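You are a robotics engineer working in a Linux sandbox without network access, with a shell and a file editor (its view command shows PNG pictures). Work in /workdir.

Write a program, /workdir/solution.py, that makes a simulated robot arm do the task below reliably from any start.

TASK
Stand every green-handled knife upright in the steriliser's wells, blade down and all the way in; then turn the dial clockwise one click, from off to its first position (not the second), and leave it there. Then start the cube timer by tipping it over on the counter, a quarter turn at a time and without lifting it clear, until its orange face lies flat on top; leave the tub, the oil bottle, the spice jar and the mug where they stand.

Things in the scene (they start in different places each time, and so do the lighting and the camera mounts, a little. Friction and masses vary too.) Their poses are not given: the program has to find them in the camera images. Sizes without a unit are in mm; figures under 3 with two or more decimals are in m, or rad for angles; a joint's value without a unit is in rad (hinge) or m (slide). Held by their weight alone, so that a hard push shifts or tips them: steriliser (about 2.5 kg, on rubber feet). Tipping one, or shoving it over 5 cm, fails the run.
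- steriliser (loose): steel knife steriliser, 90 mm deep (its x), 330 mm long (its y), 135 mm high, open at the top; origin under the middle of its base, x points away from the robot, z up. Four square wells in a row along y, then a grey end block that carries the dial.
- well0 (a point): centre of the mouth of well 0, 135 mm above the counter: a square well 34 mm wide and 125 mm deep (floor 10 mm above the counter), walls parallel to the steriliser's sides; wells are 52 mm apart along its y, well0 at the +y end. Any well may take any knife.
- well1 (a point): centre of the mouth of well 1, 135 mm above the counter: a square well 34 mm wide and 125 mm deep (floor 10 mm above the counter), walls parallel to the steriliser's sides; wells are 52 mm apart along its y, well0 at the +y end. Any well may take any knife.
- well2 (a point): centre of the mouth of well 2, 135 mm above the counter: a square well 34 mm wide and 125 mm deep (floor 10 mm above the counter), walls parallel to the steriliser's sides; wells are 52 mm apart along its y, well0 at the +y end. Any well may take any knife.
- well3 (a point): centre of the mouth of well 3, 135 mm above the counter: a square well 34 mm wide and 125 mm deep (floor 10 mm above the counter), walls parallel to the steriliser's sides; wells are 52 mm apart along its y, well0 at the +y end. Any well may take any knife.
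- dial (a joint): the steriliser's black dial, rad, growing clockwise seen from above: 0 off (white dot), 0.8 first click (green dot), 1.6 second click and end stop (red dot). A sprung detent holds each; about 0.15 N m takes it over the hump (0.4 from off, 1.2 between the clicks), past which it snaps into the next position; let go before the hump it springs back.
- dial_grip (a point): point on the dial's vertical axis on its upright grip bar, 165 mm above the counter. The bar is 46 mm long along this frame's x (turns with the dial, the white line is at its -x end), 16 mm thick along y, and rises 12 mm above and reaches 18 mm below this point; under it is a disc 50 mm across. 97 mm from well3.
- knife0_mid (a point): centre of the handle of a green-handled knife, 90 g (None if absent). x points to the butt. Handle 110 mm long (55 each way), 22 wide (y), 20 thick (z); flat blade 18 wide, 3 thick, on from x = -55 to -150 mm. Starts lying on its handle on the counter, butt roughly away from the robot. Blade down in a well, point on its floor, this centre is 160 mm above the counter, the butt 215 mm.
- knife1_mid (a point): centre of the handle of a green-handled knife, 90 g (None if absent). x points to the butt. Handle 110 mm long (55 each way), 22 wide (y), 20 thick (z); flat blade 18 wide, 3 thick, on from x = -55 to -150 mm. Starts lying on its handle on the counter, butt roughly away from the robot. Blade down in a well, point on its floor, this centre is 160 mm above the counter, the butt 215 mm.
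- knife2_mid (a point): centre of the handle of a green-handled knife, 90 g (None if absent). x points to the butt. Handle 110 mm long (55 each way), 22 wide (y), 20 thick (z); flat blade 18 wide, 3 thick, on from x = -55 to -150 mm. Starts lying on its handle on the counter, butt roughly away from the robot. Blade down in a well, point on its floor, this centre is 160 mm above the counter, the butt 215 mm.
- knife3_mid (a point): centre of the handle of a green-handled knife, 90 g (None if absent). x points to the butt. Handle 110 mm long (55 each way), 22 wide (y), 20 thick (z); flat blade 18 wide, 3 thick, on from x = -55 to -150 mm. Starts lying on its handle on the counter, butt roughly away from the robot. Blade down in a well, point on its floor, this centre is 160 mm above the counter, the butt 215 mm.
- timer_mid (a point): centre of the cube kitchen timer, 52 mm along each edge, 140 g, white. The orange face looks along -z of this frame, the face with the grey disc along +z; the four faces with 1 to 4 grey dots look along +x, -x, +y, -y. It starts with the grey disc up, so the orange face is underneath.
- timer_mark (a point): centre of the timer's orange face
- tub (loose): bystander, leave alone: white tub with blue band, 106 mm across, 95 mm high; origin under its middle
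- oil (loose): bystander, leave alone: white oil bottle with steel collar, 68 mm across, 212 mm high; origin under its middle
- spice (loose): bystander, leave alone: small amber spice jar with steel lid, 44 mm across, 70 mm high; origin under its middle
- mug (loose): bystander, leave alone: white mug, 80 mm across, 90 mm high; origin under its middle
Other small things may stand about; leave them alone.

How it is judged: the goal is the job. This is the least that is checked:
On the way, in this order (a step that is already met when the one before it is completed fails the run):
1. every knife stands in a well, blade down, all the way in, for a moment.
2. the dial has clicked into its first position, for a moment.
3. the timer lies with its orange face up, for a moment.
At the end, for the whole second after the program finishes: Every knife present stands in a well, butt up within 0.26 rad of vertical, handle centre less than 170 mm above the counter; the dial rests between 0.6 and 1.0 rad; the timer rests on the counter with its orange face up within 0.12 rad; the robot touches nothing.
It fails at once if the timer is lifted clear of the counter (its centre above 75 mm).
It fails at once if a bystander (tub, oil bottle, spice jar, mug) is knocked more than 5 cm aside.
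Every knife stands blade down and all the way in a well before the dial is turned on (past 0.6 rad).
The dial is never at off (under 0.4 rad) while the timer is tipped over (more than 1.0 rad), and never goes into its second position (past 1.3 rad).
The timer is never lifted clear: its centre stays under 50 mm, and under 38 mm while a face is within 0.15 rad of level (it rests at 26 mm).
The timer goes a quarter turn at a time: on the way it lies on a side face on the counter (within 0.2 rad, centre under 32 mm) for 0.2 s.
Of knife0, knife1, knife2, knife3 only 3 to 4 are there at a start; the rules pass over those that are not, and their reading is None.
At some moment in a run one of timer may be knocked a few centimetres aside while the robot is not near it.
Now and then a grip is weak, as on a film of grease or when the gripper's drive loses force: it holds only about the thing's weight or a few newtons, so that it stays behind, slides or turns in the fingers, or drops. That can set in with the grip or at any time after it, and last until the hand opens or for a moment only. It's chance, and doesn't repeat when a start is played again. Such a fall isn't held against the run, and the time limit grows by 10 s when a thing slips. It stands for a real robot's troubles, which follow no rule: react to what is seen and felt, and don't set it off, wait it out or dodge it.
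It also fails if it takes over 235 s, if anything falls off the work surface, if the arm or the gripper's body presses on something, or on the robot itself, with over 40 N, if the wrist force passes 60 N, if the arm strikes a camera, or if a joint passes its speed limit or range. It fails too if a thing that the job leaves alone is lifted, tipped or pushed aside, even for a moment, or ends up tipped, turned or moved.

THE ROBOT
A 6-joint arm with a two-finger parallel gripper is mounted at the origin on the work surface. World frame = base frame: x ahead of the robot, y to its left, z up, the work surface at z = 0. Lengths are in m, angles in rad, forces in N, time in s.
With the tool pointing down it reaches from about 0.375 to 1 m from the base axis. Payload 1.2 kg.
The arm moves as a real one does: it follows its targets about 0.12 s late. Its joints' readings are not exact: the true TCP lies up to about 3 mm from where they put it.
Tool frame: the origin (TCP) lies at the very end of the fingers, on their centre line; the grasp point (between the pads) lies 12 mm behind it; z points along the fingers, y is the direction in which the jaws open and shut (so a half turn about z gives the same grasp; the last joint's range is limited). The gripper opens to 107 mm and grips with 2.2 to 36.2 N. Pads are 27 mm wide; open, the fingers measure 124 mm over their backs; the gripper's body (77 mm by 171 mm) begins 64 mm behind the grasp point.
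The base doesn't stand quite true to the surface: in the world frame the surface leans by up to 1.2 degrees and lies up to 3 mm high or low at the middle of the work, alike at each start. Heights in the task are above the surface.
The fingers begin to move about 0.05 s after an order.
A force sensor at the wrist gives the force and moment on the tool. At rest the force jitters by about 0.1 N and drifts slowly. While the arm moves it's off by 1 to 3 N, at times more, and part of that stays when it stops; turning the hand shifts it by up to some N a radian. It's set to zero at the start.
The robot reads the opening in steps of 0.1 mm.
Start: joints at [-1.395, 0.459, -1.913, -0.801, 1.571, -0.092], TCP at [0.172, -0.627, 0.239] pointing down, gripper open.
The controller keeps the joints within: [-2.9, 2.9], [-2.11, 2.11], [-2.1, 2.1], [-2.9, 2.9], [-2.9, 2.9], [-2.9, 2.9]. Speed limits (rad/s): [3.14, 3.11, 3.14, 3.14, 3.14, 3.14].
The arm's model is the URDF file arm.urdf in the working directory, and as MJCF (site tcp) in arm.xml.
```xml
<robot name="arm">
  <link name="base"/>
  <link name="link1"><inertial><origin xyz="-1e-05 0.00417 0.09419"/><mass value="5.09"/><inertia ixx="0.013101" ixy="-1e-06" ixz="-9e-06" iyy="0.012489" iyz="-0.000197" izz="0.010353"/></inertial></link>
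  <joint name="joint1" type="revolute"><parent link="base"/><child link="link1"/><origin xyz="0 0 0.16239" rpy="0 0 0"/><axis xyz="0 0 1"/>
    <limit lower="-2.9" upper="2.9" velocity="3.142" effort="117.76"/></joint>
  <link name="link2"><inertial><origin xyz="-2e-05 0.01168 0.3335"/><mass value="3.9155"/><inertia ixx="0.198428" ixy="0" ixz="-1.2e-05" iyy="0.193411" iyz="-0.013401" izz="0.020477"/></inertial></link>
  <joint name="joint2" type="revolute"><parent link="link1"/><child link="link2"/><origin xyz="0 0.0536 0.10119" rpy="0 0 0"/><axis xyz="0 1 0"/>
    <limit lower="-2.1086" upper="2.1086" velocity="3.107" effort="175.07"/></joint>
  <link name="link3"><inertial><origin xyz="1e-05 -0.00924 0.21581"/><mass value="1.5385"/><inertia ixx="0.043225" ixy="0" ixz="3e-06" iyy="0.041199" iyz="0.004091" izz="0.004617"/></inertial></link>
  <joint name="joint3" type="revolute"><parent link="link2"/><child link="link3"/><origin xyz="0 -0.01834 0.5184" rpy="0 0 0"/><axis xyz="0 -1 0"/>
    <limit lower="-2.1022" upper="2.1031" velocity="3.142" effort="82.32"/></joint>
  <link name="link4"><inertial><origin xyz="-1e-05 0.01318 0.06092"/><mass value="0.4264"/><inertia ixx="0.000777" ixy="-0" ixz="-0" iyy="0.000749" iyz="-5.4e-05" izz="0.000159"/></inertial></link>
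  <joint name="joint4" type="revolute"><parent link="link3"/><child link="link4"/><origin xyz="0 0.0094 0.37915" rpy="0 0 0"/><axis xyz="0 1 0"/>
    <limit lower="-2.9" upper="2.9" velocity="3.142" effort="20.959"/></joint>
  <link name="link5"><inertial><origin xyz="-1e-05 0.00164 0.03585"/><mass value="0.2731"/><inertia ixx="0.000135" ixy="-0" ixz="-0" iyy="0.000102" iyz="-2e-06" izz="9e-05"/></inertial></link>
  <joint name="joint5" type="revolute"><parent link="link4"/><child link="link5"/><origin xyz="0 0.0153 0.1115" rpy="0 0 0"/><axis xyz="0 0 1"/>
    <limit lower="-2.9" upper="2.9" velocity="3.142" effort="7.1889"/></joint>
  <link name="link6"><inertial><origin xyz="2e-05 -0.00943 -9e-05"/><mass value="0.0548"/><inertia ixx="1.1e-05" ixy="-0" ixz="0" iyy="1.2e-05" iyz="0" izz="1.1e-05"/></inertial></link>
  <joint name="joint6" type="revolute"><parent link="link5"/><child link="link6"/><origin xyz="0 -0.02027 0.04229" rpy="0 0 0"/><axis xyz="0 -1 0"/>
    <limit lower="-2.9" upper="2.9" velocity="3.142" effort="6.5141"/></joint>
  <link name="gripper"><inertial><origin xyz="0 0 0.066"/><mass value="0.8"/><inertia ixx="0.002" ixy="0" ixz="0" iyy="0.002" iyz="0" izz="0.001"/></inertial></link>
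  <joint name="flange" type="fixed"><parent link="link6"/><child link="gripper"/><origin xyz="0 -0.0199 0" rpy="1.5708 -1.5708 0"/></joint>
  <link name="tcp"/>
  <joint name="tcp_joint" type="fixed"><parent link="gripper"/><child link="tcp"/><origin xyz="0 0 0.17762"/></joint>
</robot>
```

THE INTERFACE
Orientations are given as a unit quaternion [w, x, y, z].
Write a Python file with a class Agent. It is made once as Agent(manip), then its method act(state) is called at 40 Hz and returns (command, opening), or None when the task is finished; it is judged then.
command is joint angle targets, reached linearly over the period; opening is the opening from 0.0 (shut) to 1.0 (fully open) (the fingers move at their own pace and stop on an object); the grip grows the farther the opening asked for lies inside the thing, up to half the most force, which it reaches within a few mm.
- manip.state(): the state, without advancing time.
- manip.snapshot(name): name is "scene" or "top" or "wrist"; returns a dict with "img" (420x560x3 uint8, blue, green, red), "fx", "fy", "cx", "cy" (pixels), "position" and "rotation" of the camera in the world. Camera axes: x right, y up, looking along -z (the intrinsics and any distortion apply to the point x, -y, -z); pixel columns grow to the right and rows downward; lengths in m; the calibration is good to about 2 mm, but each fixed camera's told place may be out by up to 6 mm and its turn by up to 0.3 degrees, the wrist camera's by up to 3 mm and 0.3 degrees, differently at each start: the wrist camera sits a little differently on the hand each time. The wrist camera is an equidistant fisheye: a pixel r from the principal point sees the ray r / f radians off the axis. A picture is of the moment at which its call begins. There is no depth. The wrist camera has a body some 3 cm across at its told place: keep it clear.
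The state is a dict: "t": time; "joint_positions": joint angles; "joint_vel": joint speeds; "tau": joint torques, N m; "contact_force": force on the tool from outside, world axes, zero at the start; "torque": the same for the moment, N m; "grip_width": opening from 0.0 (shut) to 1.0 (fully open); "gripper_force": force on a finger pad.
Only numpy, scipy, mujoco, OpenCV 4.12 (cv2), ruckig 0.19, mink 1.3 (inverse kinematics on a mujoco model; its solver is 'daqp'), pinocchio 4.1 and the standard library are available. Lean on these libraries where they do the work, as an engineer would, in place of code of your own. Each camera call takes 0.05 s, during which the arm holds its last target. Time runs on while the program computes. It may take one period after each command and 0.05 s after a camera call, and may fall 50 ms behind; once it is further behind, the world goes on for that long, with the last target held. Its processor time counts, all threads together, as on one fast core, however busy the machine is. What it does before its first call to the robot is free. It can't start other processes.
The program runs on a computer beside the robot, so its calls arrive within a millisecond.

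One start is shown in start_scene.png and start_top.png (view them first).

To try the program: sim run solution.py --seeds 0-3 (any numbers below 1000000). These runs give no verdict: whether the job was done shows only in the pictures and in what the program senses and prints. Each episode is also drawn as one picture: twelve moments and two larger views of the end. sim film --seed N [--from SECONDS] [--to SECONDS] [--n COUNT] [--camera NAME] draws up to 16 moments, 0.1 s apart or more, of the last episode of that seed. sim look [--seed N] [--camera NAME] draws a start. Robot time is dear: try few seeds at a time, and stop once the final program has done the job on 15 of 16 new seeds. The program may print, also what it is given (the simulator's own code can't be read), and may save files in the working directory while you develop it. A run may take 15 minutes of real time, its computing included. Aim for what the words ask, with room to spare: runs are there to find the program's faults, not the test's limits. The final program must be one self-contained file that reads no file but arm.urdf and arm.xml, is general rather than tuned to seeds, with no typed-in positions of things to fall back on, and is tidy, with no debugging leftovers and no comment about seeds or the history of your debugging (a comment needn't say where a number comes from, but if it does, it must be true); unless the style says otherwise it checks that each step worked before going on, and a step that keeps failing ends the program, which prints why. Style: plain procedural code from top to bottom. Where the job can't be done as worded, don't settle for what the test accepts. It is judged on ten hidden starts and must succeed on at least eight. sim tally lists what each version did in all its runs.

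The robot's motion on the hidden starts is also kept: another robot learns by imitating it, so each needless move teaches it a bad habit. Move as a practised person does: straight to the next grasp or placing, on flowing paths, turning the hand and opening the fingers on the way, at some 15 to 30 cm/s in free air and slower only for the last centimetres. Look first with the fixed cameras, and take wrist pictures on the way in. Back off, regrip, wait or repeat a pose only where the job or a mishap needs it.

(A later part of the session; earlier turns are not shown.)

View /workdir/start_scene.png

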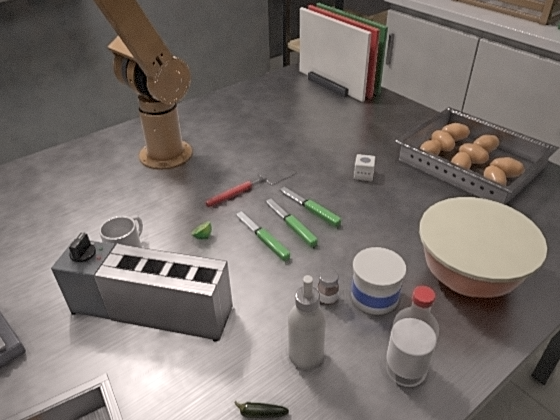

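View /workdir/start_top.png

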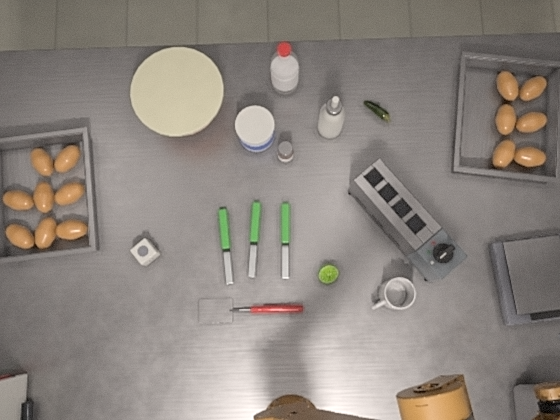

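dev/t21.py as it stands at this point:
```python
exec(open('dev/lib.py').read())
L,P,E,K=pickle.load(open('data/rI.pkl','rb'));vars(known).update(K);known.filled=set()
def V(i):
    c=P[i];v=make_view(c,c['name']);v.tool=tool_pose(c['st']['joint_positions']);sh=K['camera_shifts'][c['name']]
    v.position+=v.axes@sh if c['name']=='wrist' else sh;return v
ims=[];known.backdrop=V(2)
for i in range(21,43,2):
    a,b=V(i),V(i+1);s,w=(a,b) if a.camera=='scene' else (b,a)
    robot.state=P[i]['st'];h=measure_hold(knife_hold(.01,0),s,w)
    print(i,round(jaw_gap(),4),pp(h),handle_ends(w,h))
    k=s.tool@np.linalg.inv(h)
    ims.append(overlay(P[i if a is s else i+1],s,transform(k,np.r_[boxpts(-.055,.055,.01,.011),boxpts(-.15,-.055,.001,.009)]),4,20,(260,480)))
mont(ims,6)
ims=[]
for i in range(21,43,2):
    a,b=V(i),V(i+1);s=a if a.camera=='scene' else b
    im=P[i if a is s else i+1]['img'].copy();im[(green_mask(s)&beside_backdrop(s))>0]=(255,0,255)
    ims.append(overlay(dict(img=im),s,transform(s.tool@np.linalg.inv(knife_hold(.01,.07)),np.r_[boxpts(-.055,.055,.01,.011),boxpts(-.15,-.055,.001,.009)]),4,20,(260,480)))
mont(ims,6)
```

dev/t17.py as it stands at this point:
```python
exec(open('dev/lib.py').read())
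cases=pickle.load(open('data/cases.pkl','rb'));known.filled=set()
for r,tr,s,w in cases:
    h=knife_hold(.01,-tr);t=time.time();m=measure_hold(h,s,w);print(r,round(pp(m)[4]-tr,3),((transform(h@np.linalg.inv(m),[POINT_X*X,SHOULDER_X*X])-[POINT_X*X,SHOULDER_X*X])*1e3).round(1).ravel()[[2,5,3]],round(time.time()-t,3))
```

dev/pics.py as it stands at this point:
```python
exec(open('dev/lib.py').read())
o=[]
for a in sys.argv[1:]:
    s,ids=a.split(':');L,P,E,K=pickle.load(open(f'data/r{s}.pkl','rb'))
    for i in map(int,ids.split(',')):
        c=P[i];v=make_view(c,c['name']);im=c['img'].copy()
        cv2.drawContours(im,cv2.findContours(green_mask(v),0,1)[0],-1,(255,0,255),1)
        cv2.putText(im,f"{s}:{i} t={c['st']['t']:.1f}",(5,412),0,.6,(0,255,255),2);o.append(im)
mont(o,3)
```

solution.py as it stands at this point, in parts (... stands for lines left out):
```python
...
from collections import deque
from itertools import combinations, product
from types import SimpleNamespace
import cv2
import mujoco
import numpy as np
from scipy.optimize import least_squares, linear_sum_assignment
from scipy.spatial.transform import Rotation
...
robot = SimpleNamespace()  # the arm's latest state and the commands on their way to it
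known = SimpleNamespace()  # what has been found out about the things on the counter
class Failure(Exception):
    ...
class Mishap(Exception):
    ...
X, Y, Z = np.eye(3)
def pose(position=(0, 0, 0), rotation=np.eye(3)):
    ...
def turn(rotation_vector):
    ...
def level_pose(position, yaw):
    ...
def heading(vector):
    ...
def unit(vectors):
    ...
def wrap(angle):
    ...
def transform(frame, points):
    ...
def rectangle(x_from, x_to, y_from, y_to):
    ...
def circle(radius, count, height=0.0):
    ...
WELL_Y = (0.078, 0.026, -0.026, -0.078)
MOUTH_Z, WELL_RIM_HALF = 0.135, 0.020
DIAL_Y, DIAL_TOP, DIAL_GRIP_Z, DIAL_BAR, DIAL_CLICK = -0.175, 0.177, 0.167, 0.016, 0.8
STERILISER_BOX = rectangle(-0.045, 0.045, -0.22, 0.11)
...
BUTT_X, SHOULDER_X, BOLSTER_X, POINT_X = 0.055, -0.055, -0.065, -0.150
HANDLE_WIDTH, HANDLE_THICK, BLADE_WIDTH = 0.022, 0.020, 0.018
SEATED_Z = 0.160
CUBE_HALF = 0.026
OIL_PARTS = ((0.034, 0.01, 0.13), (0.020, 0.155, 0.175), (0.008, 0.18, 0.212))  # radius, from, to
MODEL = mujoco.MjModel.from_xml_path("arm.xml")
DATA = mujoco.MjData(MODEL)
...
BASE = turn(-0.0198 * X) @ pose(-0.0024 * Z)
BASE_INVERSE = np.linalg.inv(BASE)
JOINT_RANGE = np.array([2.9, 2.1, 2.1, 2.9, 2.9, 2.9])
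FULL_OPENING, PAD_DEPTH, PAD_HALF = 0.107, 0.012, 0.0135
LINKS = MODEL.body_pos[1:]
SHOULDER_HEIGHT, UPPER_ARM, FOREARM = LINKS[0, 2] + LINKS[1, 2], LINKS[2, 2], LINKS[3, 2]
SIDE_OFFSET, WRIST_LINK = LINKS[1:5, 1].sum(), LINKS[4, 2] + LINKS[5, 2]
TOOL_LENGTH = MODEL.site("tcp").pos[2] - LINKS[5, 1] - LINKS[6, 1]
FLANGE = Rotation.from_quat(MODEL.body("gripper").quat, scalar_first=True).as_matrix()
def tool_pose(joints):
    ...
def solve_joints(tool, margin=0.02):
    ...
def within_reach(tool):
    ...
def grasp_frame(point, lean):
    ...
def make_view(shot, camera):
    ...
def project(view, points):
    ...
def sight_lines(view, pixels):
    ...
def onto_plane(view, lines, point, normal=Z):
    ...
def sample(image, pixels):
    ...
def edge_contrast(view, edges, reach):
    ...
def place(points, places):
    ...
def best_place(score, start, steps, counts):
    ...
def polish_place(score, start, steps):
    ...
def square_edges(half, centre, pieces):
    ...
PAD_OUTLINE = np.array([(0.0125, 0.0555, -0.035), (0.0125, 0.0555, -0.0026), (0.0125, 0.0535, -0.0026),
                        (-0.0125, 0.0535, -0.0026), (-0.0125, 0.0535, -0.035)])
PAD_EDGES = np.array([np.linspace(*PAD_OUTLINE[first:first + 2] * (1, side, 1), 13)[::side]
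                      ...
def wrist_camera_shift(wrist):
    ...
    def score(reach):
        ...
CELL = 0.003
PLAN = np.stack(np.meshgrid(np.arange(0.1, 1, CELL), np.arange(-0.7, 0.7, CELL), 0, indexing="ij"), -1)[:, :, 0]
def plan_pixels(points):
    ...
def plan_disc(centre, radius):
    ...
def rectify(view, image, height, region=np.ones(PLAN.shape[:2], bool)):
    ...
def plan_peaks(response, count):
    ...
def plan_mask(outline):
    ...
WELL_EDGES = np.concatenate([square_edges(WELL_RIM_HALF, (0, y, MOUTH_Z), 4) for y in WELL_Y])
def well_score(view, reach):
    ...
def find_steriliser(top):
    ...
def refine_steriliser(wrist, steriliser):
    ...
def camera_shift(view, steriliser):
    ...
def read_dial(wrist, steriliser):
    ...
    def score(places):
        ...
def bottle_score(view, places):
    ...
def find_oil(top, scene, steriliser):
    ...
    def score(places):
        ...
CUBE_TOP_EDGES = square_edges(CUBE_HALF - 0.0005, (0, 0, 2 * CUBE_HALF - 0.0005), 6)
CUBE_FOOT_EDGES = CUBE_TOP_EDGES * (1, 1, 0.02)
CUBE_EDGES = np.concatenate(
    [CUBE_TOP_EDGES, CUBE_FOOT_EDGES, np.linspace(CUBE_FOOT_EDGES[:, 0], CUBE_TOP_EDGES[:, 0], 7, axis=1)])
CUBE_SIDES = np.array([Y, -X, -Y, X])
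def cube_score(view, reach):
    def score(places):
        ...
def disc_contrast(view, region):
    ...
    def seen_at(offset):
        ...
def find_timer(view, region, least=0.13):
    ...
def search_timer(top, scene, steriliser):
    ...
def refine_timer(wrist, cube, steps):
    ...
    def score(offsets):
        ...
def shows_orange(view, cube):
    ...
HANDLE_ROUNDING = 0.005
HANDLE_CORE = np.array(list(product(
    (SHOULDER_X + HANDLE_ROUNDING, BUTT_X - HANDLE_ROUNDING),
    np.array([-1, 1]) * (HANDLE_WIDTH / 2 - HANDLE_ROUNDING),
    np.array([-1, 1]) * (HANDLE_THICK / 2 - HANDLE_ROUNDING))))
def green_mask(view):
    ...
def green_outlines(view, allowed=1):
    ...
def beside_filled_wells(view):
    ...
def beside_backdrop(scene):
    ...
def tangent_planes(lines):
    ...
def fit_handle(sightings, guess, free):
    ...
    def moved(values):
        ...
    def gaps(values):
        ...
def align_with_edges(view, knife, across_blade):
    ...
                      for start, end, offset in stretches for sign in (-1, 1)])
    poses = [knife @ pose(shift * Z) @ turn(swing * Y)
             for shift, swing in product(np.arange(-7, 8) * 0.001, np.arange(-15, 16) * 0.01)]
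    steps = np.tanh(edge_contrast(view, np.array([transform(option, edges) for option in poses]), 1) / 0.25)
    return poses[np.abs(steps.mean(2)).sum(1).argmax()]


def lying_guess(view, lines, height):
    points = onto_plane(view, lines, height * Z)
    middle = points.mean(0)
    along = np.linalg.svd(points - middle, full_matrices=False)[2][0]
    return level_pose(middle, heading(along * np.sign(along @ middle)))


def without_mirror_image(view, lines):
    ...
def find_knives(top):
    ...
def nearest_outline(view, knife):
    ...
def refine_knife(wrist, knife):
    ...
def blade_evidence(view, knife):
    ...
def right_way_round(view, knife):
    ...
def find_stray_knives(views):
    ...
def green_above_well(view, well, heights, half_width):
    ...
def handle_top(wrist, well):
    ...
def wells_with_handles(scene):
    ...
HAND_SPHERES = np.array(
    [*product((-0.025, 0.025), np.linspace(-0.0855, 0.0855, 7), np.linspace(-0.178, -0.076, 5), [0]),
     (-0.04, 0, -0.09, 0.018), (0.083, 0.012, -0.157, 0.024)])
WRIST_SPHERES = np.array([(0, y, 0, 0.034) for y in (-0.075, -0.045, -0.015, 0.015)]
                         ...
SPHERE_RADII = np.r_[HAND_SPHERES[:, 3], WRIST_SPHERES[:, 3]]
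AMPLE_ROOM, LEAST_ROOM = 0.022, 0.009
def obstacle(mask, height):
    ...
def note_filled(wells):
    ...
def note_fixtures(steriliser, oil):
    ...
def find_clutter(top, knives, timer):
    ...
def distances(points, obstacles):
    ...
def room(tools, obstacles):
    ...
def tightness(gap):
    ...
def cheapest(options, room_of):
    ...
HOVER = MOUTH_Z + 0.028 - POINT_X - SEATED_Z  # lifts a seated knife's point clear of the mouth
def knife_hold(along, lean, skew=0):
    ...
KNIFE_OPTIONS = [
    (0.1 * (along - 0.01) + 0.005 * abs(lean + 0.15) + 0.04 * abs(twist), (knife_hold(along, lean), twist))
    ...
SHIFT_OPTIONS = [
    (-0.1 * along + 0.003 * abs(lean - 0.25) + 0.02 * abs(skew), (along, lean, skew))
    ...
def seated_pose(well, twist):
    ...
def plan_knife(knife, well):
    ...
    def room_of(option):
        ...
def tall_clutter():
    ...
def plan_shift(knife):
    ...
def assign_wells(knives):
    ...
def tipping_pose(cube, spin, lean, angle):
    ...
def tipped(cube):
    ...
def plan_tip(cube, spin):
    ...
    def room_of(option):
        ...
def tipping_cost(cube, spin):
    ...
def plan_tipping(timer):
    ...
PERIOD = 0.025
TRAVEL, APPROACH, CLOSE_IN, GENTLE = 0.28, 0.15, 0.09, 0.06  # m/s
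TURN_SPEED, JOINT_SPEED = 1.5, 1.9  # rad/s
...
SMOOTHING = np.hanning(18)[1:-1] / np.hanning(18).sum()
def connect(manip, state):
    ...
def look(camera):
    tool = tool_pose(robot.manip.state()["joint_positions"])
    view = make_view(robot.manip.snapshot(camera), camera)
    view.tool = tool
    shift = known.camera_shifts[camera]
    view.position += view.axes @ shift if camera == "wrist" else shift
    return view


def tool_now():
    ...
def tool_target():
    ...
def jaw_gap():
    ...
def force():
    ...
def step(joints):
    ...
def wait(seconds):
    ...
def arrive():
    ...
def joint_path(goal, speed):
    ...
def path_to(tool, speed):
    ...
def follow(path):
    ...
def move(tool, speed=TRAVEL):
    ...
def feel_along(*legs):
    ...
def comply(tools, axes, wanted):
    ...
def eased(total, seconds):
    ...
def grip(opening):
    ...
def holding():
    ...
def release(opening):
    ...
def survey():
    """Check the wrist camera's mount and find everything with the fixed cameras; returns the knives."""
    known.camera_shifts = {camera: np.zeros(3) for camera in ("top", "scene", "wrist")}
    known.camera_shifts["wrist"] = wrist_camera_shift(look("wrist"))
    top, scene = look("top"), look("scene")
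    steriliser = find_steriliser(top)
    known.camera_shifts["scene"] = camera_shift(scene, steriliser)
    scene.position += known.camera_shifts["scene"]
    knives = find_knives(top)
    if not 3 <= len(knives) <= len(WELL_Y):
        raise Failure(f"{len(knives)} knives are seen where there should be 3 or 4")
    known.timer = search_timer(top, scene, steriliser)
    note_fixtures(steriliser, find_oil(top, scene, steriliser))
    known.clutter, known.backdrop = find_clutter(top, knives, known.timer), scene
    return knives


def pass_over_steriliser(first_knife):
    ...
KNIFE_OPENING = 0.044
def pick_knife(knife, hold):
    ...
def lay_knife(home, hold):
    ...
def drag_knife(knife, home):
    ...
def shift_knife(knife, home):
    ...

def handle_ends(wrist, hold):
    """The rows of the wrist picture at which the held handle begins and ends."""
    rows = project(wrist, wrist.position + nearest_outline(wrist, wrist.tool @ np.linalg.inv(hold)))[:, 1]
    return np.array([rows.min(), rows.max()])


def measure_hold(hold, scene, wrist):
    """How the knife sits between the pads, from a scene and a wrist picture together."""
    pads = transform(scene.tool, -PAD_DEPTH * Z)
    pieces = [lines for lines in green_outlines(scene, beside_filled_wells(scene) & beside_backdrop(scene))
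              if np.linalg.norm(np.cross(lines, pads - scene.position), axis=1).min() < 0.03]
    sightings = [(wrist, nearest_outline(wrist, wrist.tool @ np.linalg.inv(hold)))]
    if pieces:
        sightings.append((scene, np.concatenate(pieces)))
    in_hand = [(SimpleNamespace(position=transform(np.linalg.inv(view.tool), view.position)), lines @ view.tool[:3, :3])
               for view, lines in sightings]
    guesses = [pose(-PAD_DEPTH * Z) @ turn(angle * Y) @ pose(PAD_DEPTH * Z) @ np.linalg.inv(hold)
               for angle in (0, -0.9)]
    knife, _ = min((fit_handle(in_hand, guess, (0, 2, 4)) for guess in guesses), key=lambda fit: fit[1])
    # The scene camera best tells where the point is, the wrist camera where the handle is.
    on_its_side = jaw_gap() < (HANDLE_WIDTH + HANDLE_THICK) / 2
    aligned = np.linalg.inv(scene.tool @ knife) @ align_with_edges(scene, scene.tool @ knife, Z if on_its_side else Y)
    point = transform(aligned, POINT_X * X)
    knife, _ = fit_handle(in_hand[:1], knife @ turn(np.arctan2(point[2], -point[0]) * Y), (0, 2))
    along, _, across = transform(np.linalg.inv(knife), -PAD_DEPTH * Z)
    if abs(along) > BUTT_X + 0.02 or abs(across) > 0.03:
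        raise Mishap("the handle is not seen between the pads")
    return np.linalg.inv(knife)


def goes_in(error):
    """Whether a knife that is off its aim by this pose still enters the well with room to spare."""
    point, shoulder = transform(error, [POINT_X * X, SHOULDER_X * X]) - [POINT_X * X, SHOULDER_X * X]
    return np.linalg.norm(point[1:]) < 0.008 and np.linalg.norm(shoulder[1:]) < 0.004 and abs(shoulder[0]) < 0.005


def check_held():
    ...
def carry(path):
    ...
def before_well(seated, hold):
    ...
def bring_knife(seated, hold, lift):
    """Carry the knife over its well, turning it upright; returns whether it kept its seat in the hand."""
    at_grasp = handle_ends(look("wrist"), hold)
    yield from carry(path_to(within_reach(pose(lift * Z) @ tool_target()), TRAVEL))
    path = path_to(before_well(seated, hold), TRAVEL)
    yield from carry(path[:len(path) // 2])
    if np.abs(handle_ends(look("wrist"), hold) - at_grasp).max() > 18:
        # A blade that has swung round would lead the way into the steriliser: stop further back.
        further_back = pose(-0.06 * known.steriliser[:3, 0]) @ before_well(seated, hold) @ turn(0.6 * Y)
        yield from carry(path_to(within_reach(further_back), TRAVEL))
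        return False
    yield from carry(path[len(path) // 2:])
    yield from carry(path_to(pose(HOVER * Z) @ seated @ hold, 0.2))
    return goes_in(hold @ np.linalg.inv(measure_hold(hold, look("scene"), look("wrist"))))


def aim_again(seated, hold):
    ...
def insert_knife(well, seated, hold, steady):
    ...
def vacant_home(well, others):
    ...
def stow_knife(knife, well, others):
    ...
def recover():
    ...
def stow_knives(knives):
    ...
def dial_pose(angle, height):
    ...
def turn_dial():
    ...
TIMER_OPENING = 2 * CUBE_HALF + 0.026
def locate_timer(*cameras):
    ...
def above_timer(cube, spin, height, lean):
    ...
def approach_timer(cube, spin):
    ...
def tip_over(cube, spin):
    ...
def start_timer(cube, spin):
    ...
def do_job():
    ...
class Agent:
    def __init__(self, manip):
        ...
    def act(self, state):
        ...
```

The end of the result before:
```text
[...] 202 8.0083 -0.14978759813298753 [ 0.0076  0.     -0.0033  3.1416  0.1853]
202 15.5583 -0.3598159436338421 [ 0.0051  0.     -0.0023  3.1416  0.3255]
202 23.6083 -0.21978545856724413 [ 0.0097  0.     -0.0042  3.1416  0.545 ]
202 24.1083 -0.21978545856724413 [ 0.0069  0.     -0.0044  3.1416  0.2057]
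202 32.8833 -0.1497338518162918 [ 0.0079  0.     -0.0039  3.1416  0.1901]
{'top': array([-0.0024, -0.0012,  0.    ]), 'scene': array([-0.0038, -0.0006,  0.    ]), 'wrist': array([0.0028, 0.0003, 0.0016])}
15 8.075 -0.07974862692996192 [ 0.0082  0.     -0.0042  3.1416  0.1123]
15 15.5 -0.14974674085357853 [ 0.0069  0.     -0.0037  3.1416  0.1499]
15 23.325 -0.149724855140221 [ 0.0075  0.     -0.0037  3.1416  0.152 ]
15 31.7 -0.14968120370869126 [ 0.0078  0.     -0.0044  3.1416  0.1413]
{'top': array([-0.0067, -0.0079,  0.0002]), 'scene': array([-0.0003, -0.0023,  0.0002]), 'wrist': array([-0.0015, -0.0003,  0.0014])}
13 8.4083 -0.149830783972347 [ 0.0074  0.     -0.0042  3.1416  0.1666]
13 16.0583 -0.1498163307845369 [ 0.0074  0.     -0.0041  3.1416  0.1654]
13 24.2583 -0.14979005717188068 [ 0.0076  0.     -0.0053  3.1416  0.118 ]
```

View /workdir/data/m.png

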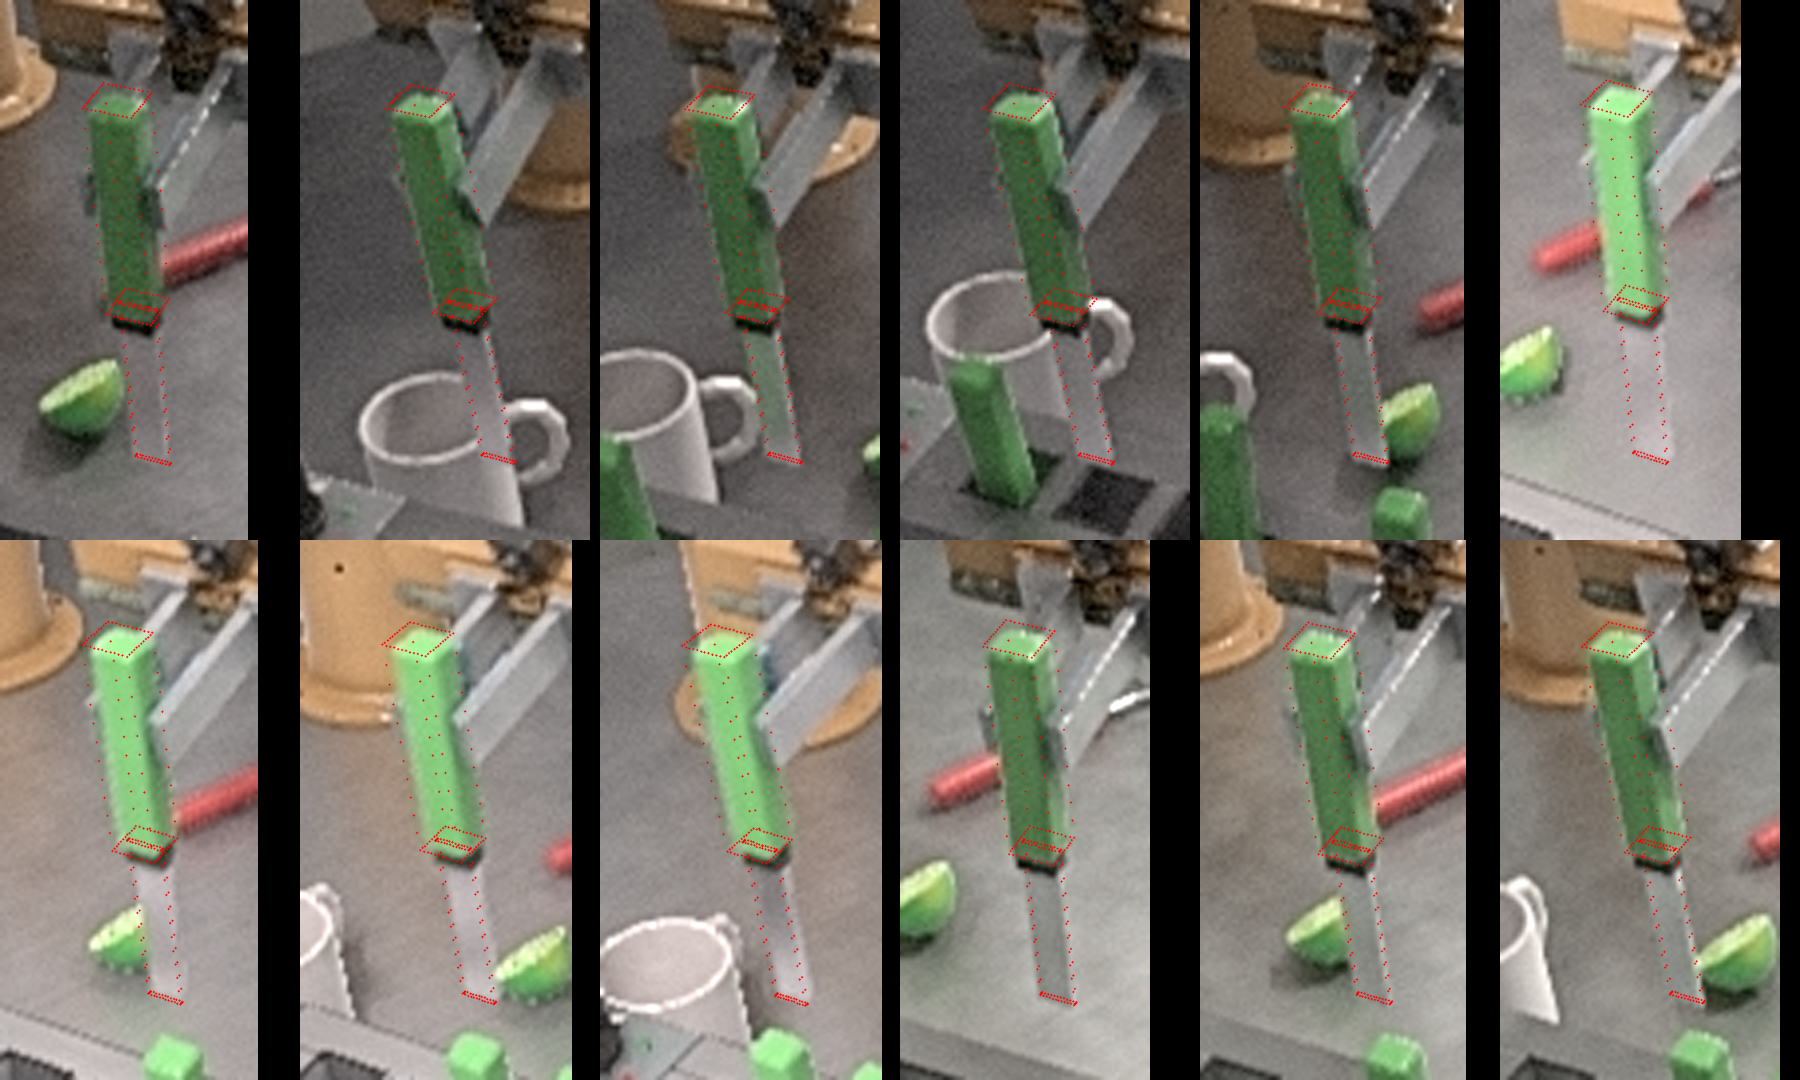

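```bash
cd /workdir && cat > dev/t25.py <<'E'
exec(open('dev/lib.py').read())
def V(i):
    c=P[i];v=make_view(c,c['name']);v.tool=tool_pose(c['st']['joint_positions']);sh=K['camera_shifts'][c['name']]
    v.position+=v.axes@sh if c['name']=='wrist' else sh;return v
C=[]
for s in '202 15 13 14 10 9 11'.split():
    L,P,E,K=pickle.load(open(f'data/r{s}.pkl','rb'));n=0
    for e in E:
        if e[1]=='grip': l=min(L,key=lambda l:abs(l['t']-e[0]));lean=-np.arcsin(tool_pose(l['joint_positions'])[2,0])
        if e[1]=='measure_hold': C.append((s,lean,V(e[4]-1),V(e[4]),V(2)))
for r,tr,s,w in pickle.load(open('data/cases.pkl','rb')): C.append((r,-tr,s,w,SimpleNamespace(colour=s.colour*0,camera='scene')))
known.filled=set();robot.state=dict(grip_width=.022/.107)
def test(name):
    print(name)
    for d in(0,.1,-.1,.2):
        e=[];al=0;t=time.time()
        for r,lean,s,w,known.backdrop in C:
            h=knife_hold(.01,lean);x=h@pose(-PAD_DEPTH*Z)@turn(d*Y)@pose(PAD_DEPTH*Z);m=measure_hold(x,s,w)
            e.append(transform(h@np.linalg.inv(m),POINT_X*X)[2]*1e3);al+=not goes_in(x@np.linalg.inv(m))
        print('  d',d,'alarms',al,'/',len(C),'med %.1f'%np.median(np.abs(e)),np.round(e).astype(int),'%.0fms'%((time.time()-t)/len(C)*1e3))
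if len(sys.argv)<2: test('now')
E
cat > dev/t26.py <<'E'
import sys;sys.argv.append(1)
exec(open('dev/t25.py').read())
test('now')
def mk(wb,wp,zb,sat):
  def align_with_edges(view, knife, across_blade):
    eye=(view.position - knife[:3, 3]) @ knife[:3, :3]
    side = np.sign(eye[1]*eye[2])
    corner = np.array([0, HANDLE_WIDTH / 2 - 0.001, side * (0.001 - HANDLE_THICK / 2)])
    blade = BLADE_WIDTH / 2 * across_blade
    stretches = ((0.03, 0.05, corner), (-0.05, -0.02, corner), (-0.105, -0.07, blade), (-0.147, -0.11, blade))
    edges = np.array([np.linspace(start * X, end * X, 6) + sign * offset for start, end, offset in stretches for sign in (-1, 1)]
      +[np.linspace(-.7*blade,.7*blade,6)+p for p in((BOLSTER_X,0,np.sign(eye[2])*zb),POINT_X*X)])
    poses = [knife @ pose(shift * Z) @ turn(swing * Y) for shift, swing in product(np.arange(-7, 8) * 0.001, np.arange(-15, 16) * 0.01)]
    steps = np.tanh(edge_contrast(view, np.array([transform(option, edges) for option in poses]), 1) / sat)
    return poses[(np.abs(steps.mean(2))@np.r_[np.ones(8),wb,wp]).argmax()]
  return align_with_edges
for a in[(0,1,0,.25),(0,2,0,.25),(1,2,.005,.25),(0,2,0,.12),(0,0,0,.12)]:
    align_with_edges=mk(*a);test(a)
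E
python dev/t26.py
```

```text
now
  d 0 alarms 19 / 35 med 5.1 [-15  -3 -60   3 -15  12  -8  -9  -8 -10 -11  -2  -5  -9  -7  -9 -12 -10   3  10   0  -5  -1   1   3   5  -2   0   5   5   4   5  -3  -4  -3] 34ms
  d 0.1 alarms 30 / 35 med 5.1 [-15  -3 -60   3 -15  12  -8  -9  -8 -10 -11  -2  -5  -9  -7  -9 -12 -10   3  10   0  -5  -1   1   3   4  -2   0   5   5   4   5  -3  -4  -3] 35ms
  d -0.1 alarms 35 / 35 med 5.1 [-15  -3 -60   3 -15  12  -8  -9  -8 -10 -12  -2  -5  -9  -7  -8 -12 -10   3  10   0  -5  -1   1   3   5  -2   0   5   5   4   5  -3  -4  -3] 34ms
  d 0.2 alarms 35 / 35 med 5.4 [-15  -3 -59   3 -15  12  -8  -9  -8 -10 -11  -2  -5  -9  -7  -9 -12 -10   3  10   0  -5  -1   1   3   4  -2   0   5   5   4   5  -3  -4  -3] 33ms
(0, 1, 0, 0.25)
  d 0 alarms 19 / 35 med 5.1 [-13  -3 -72  -1 -10  -9  -8  -9  -8 -10 -11  -2  -7  -9  -8  -9 -10 -10   3  10   0  -5  -3   0   1   5   0   0   3   5  -1   4  -3  -4  -3] 35ms
  d 0.1 alarms 27 / 35 med 5.4 [-13  -3 -72  -1 -10  -9  -8  -9  -8 -10 -11  -2  -7  -9  -8  -9 -10 -10   3  10   0  -5  -3   0   1   6   0   0   3   5  -1   4  -3  -4  -3] 35ms
  d -0.1 alarms 35 / 35 med 5.1 [-13  -3 -72  -1 -10  -9  -8  -9  -8 -10 -12  -2  -7  -9  -8 -10 -10 -10   3  10   0  -5  -3   0   1   5   0   0   3   5  -1   4  -3  -4  -3] 34ms
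  d 0.2 alarms 35 / 35 med 5.5 [-13  -3 -72  -1 -10  -9  -8  -9  -8 -10 -11  -2  -7  -9  -8  -9 -10 -10   3  10   0  -5  -3   0   1   6   0   0   3   5  -1   4  -3  -4  -3] 34ms
(0, 2, 0, 0.25)
  d 0 alarms 19 / 35 med 5.4 [-12  -3 -72  -1 -10  -9  -8  -9  -8 -10 -11  -8  -7  -8  -8  -9 -10 -10   3  -1   0  -5  -3  -1   1   5   0   0   2   5  -1  -6  -3  -3  -3] 35ms
  d 0.1 alarms 27 / 35 med 6.3 [-12  -3 -72  -1 -10  -9  -8  -9  -8 -10 -11  -8  -7  -8  -8  -9 -10 -10   3  -1   0  -5  -3  -1   1   6   0   0   2   5  -1  -6  -3  -3  -3] 35ms
  d -0.1 alarms 35 / 35 med 5.4 [-12  -3 -72  -1 -10  -9  -8  -9  -8 -10 -12  -8  -7  -8  -8 -10 -10 -10   3  -1   0  -5  -3  -1   1   5   0   0   2   5  -1  -6  -3  -3  -3] 33ms
  d 0.2 alarms 35 / 35 med 6.3 [-12  -3 -72  -1 -10  -9  -8  -9  -8 -10 -11  -8  -7  -8  -8  -9 -10 -10   3  -1   0  -5  -3  -1   1   6   0   0   2   5  -1  -6  -3  -3  -3] 36ms
(1, 2, 0.005, 0.25)
  d 0 alarms 19 / 35 med 6.7 [-12  -7 -72  -1 -10  -9  -8  -9  -8 -10 -11  -8  -7  -8  -8 -10 -10 -10  11  -1   0  -5  -3  -1   1   1   1   1   2  -5  -1  -6  -3  -3  -3] 35ms
  d 0.1 alarms 27 / 35 med 6.7 [-12  -7 -72  -1 -10  -9  -8  -9  -8 -10 -11  -8  -7  -8  -8 -10 -10 -10  11  -1   0  -5  -3  -1   1   3   1   1   2  -5  -1  -6  -3  -3  -3] 33ms
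  d -0.1 alarms 35 / 35 med 6.7 [-12  -7 -72  -1 -10  -9  -8  -9  -8 -10 -12  -8  -7  -8  -8 -10 -10 -10  11  -1   0  -5  -3  -1   1   1   1   1   2  -5  -1  -6  -3  -3  -3] 34ms
  d 0.2 alarms 35 / 35 med 6.7 [-12  -7 -71  -1 -10  -9  -8  -9  -8 -10 -11  -8  -7  -8  -8 -10 -10 -10  11  -1   0  -5  -3  -1   1   3   1   1   2  -6  -1  -6  -3  -3  -3] 38ms
(0, 2, 0, 0.12)
  d 0 alarms 19 / 35 med 6.7 [-13  -1 -72  -1 -10  -8  -8  -9  -7 -10 -11  -8  -7  -9  -8  -9 -12 -10   4   2   0  -7  -3  -1   1   7  -2   1   4   7  -1   4  -3  -3  -3] 34ms
  d 0.1 alarms 28 / 35 med 6.6 [-13  -1 -72  -1 -10  -8  -8  -9  -7 -10 -11  -8  -7  -9  -8  -9 -12 -10   4   2   0  -7  -3  -1   1   6  -2   1   4   7  -1   4  -3  -3  -3] 37ms
  d -0.1 alarms 35 / 35 med 6.7 [-13  -1 -72  -1 -10  -8  -8  -9  -7 -10 -11  -8  -7  -9  -8  -8 -12 -10   4   2   0  -7  -3  -1   1   7  -2   1   4   7  -1   4  -3  -3  -3] 35ms
  d 0.2 alarms 35 / 35 med 6.4 [-13  -1 -73  -1 -10  -8  -8  -9  -7 -10 -11  -8  -7  -9  -8  -9 -12 -10   4   2   0  -7  -3  -1   1   6  -2   1   4   5  -1   4  -3  -3  -3] 36ms
(0, 0, 0, 0.12)
  d 0 alarms 20 / 35 med 6.7 [-15  -1 -60   3 -15  12  -7  -9  -4 -10 -11  -2  -7 -11  -8  -5 -12 -10   4  10   0  -7   4   1   5   7   8  -2   7   7  -8   4  -1  -3  -3] 32ms
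  d 0.1 alarms 31 / 35 med 6.7 [-15  -1 -60   3 -15  12  -8  -9  -4 -10 -11  -2  -7 -11  -8  -5 -12 -10   4  10   0  -7   4   1   5   6   8  -2   7   7  -8   4  -1  -3  -3] 37ms
  d -0.1 alarms 34 / 35 med 6.7 [-15  -1 -60   3 -15  12  -7  -9  -4 -10 -11  -2  -7 -11  -8  -6 -12 -10   4  10   0  -7   4   1   5   7   8  -2   7   7  -8   4  -1  -3  -3] 35ms
  d 0.2 alarms 35 / 35 med 6.6 [-15  -1 -59   3 -15  12  -8  -9  -4 -10 -11  -2  -7 -11  -8  -5 -12 -10   4  10   0  -7   4   1   5   6   8  -2   7   5  -8   4  -1  -3  -3] 34ms
```

```bash
cd /workdir && python - <<'E'
s=open('dev/t25.py').read()
s=s.replace("    v.position+=v.axes@sh if","""    if v.fisheye:
        u=make_view(P[0],'wrist');v.tool=pose(v.position,v.axes)@np.linalg.inv(pose(u.position,u.axes))@tool_pose(P[0]['st']['joint_positions'])
    v.position+=v.axes@sh if""").replace("(0,.1,-.1,.2)","(0,.09,-.09)")
open('dev/t25.py','w').write(s)
E
python dev/t26.py | grep -v -e 'd 0.09' -e 'd -0.09'
```

```text
now
  d 0 alarms 3 / 35 med 3.2 [ -7   5 -51   3  -7  -7  -1  -2   1  -3  -3   5   2  -1   1   1  -2  -2   4  10   0  -5  -1   1   3   5  -2   0   5   5   4   5  -3  -4  -3] 33ms
(0, 1, 0, 0.25)
  d 0 alarms 3 / 35 med 2.5 [ -5   5 -63   0  -6  -2  -1  -2   0  -2  -3   5   2  -1   1  -1  -2  -2   4  10   0  -5  -3   0   1   5   0   0   3   5  -1   4  -3  -4  -3] 35ms
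(0, 2, 0, 0.25)
  d 0 alarms 4 / 35 med 1.7 [ -5   5 -63  -1  -3  -1  -1  -2 -31  -2  -3  -1   0  -1   1  -1  -2  -2   3  -1   0  -5  -3  -1   1   5   0   0   2   5  -1  -6  -3  -3  -3] 34ms
(1, 2, 0.005, 0.25)
  d 0 alarms 3 / 35 med 1.6 [ -5   7 -64   0  -3  -1  -1  -2   0  -2  -3   0   1  -1   1  -3  -2  -2  11  -1   0  -5  -3  -1   1   1   1   1   2  -5  -1  -6  -3  -3  -3] 36ms
(0, 2, 0, 0.12)
  d 0 alarms 3 / 35 med 2.4 [ -5   7 -64  -1  -7  -2  -1  -2   1  -3  -3   0   1  -1   1  -1  -4  -2   4   2   0  -7  -3  -1   1   7  -2   1   4   7  -1   4  -3  -3  -3] 36ms
(0, 0, 0, 0.12)
  d 0 alarms 5 / 35 med 3.8 [ -7   7 -47   4  -8  -6   1  -2   4  -3  -3   7   2  -3   1   3  -4  -2   4  11   0  -7   4   1   5   7   8  -2   7   7  -8   4  -1  -3  -3] 34ms
```

```bash
cd /workdir && cp -r parts dev/parts_v61 && python - <<'E'
exec(open('dev/ed.py').read())
span('b','def align_with_edges','def lying_guess','''def locate_point(view, knife, expected, across_blade):
    """Where a held knife's point is, by its edges; faint edges leave it where it is expected.

    Both poses are tried, swung and shifted in the plane of their x and z.
    """
    side = np.sign(np.prod((view.position - knife[:3, 3]) @ knife[:3, 1:3]))
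    corner = np.array([0, HANDLE_WIDTH / 2 - 0.001, side * (0.001 - HANDLE_THICK / 2)])
    blade = BLADE_WIDTH / 2 * across_blade
    stretches = ((0.03, 0.05, corner), (-0.05, -0.02, corner), (-0.105, -0.07, blade), (-0.147, -0.11, blade))
    edges = np.array([np.linspace(start * X, end * X, 6) + sign * offset
                      for start, end, offset in stretches for sign in (-1, 1)]
                     + [np.linspace(-0.7 * blade, 0.7 * blade, 6) + POINT_X * X])
    nudges = [pose(shift * Z) @ turn(swing * Y)
              for shift, swing in product(np.arange(-4, 5) * 0.0015, np.arange(-15, 16) * 0.01)]
    options = np.array([transform(start @ nudge, edges) for start in (knife, expected) for nudge in nudges])
    points = options[:, -1].mean(1)
    fit = np.abs(np.tanh(edge_contrast(view, options, 1) / 0.25).mean(2)) @ np.r_[np.ones(8), 1.5]
    surprise = np.linalg.norm(points - transform(expected, POINT_X * X), axis=1)
    return points[np.argmax(fit - 25 * np.minimum(surprise, 0.012))]


''')
sub('e','''    aligned = np.linalg.inv(scene.tool @ knife) @ align_with_edges(scene, scene.tool @ knife, Z if on_its_side else Y)
    point = transform(aligned, POINT_X * X)
''','''    point = locate_point(scene, scene.tool @ knife, scene.tool @ np.linalg.inv(hold), Z if on_its_side else Y)
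    point = transform(np.linalg.inv(scene.tool @ knife), point)
''')
sub('e','np.linalg.norm(shoulder[1:]) < 0.004','np.linalg.norm(shoulder[1:]) < 0.0045')
E
sed -i 's/(0,.09,-.09)/(0,.09,-.09,.5,-.5)/' dev/t25.py; python dev/t25.py; python dev/t21.py
```

```text
now
  d 0 alarms 2 / 35 med 2.3 [-5  7  5 -1 -3 -2 -1 -2 -2 -2 -3  0  3  0  1  1 -1 -1  3 -2  2 -5 -2  0  2  3  4  3  3  6 -1  4 -3 -3 -1] 32ms
  d 0.09 alarms 33 / 35 med 2.3 [-6  7  6 -1 -8 -1 -2 -2  0 -2 -4  6  2 -2  1  0 -2 -2  3 -2  1 -6 -2  1  1  3 -1 -2  0  5 -7  4 -4 -4 -3] 34ms
  d -0.09 alarms 33 / 35 med 2.2 [-5 36  6  0 -3 16 -1 -2 -1 -2 -3  8  3  1  2  2 -2 -2  2 -3  2 -5 -2  1  1  4  1  0  3  6 -1  3 -1 -3 -2] 33ms
  d 0.5 alarms 35 / 35 med 2.2 [ -5   7 -63  -1  -3  -1  -1  -2   0  -2  -3   6   0  -2   1  -2  -2  -2   4   0  -1  -5  -2  -1   1   6   1   0   3   6  -1   4  -3  -3  -3] 33ms
  d -0.5 alarms 35 / 35 med 2.2 [ -5   7 -63  -1  -3  -1  -1  -2   0  -2  -3   6   0  -2   1  -2  -2  -2   4   0  -1  -5  -2  -1   1   5   1   0   3   6  -1   4  -3  -3  -3] 33ms
21 0.02 [ 0.0092  0.     -0.0043  3.1416 -0.053 ] [148. 350.]
23 0.02 [ 0.0087  0.     -0.0017  3.1416 -0.0071] [148. 350.]
25 0.02 [ 0.0092  0.     -0.0049  3.1416 -0.0638] [149. 350.]
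27 0.02 [ 0.0087  0.     -0.0035  3.1416 -0.0613] [150. 350.]
29 0.0199 [ 0.0085  0.     -0.0042  3.1416 -0.0693] [149. 350.]
31 0.0199 [ 0.0082  0.     -0.004   3.1416 -0.0915] [150. 349.]
33 0.0199 [ 0.0079  0.     -0.0037  3.1416 -0.1168] [151. 348.]
35 0.0199 [ 0.0083  0.     -0.0047  3.1416 -0.1271] [150. 348.]
37 0.0199 [ 0.0084  0.     -0.0047  3.1416 -0.1278] [151. 348.]
39 0.0199 [ 0.0086  0.     -0.0049  3.1416 -0.1288] [150. 348.]
41 0.0199 [ 0.0082  0.     -0.0043  3.1416 -0.1188] [151. 348.]
```

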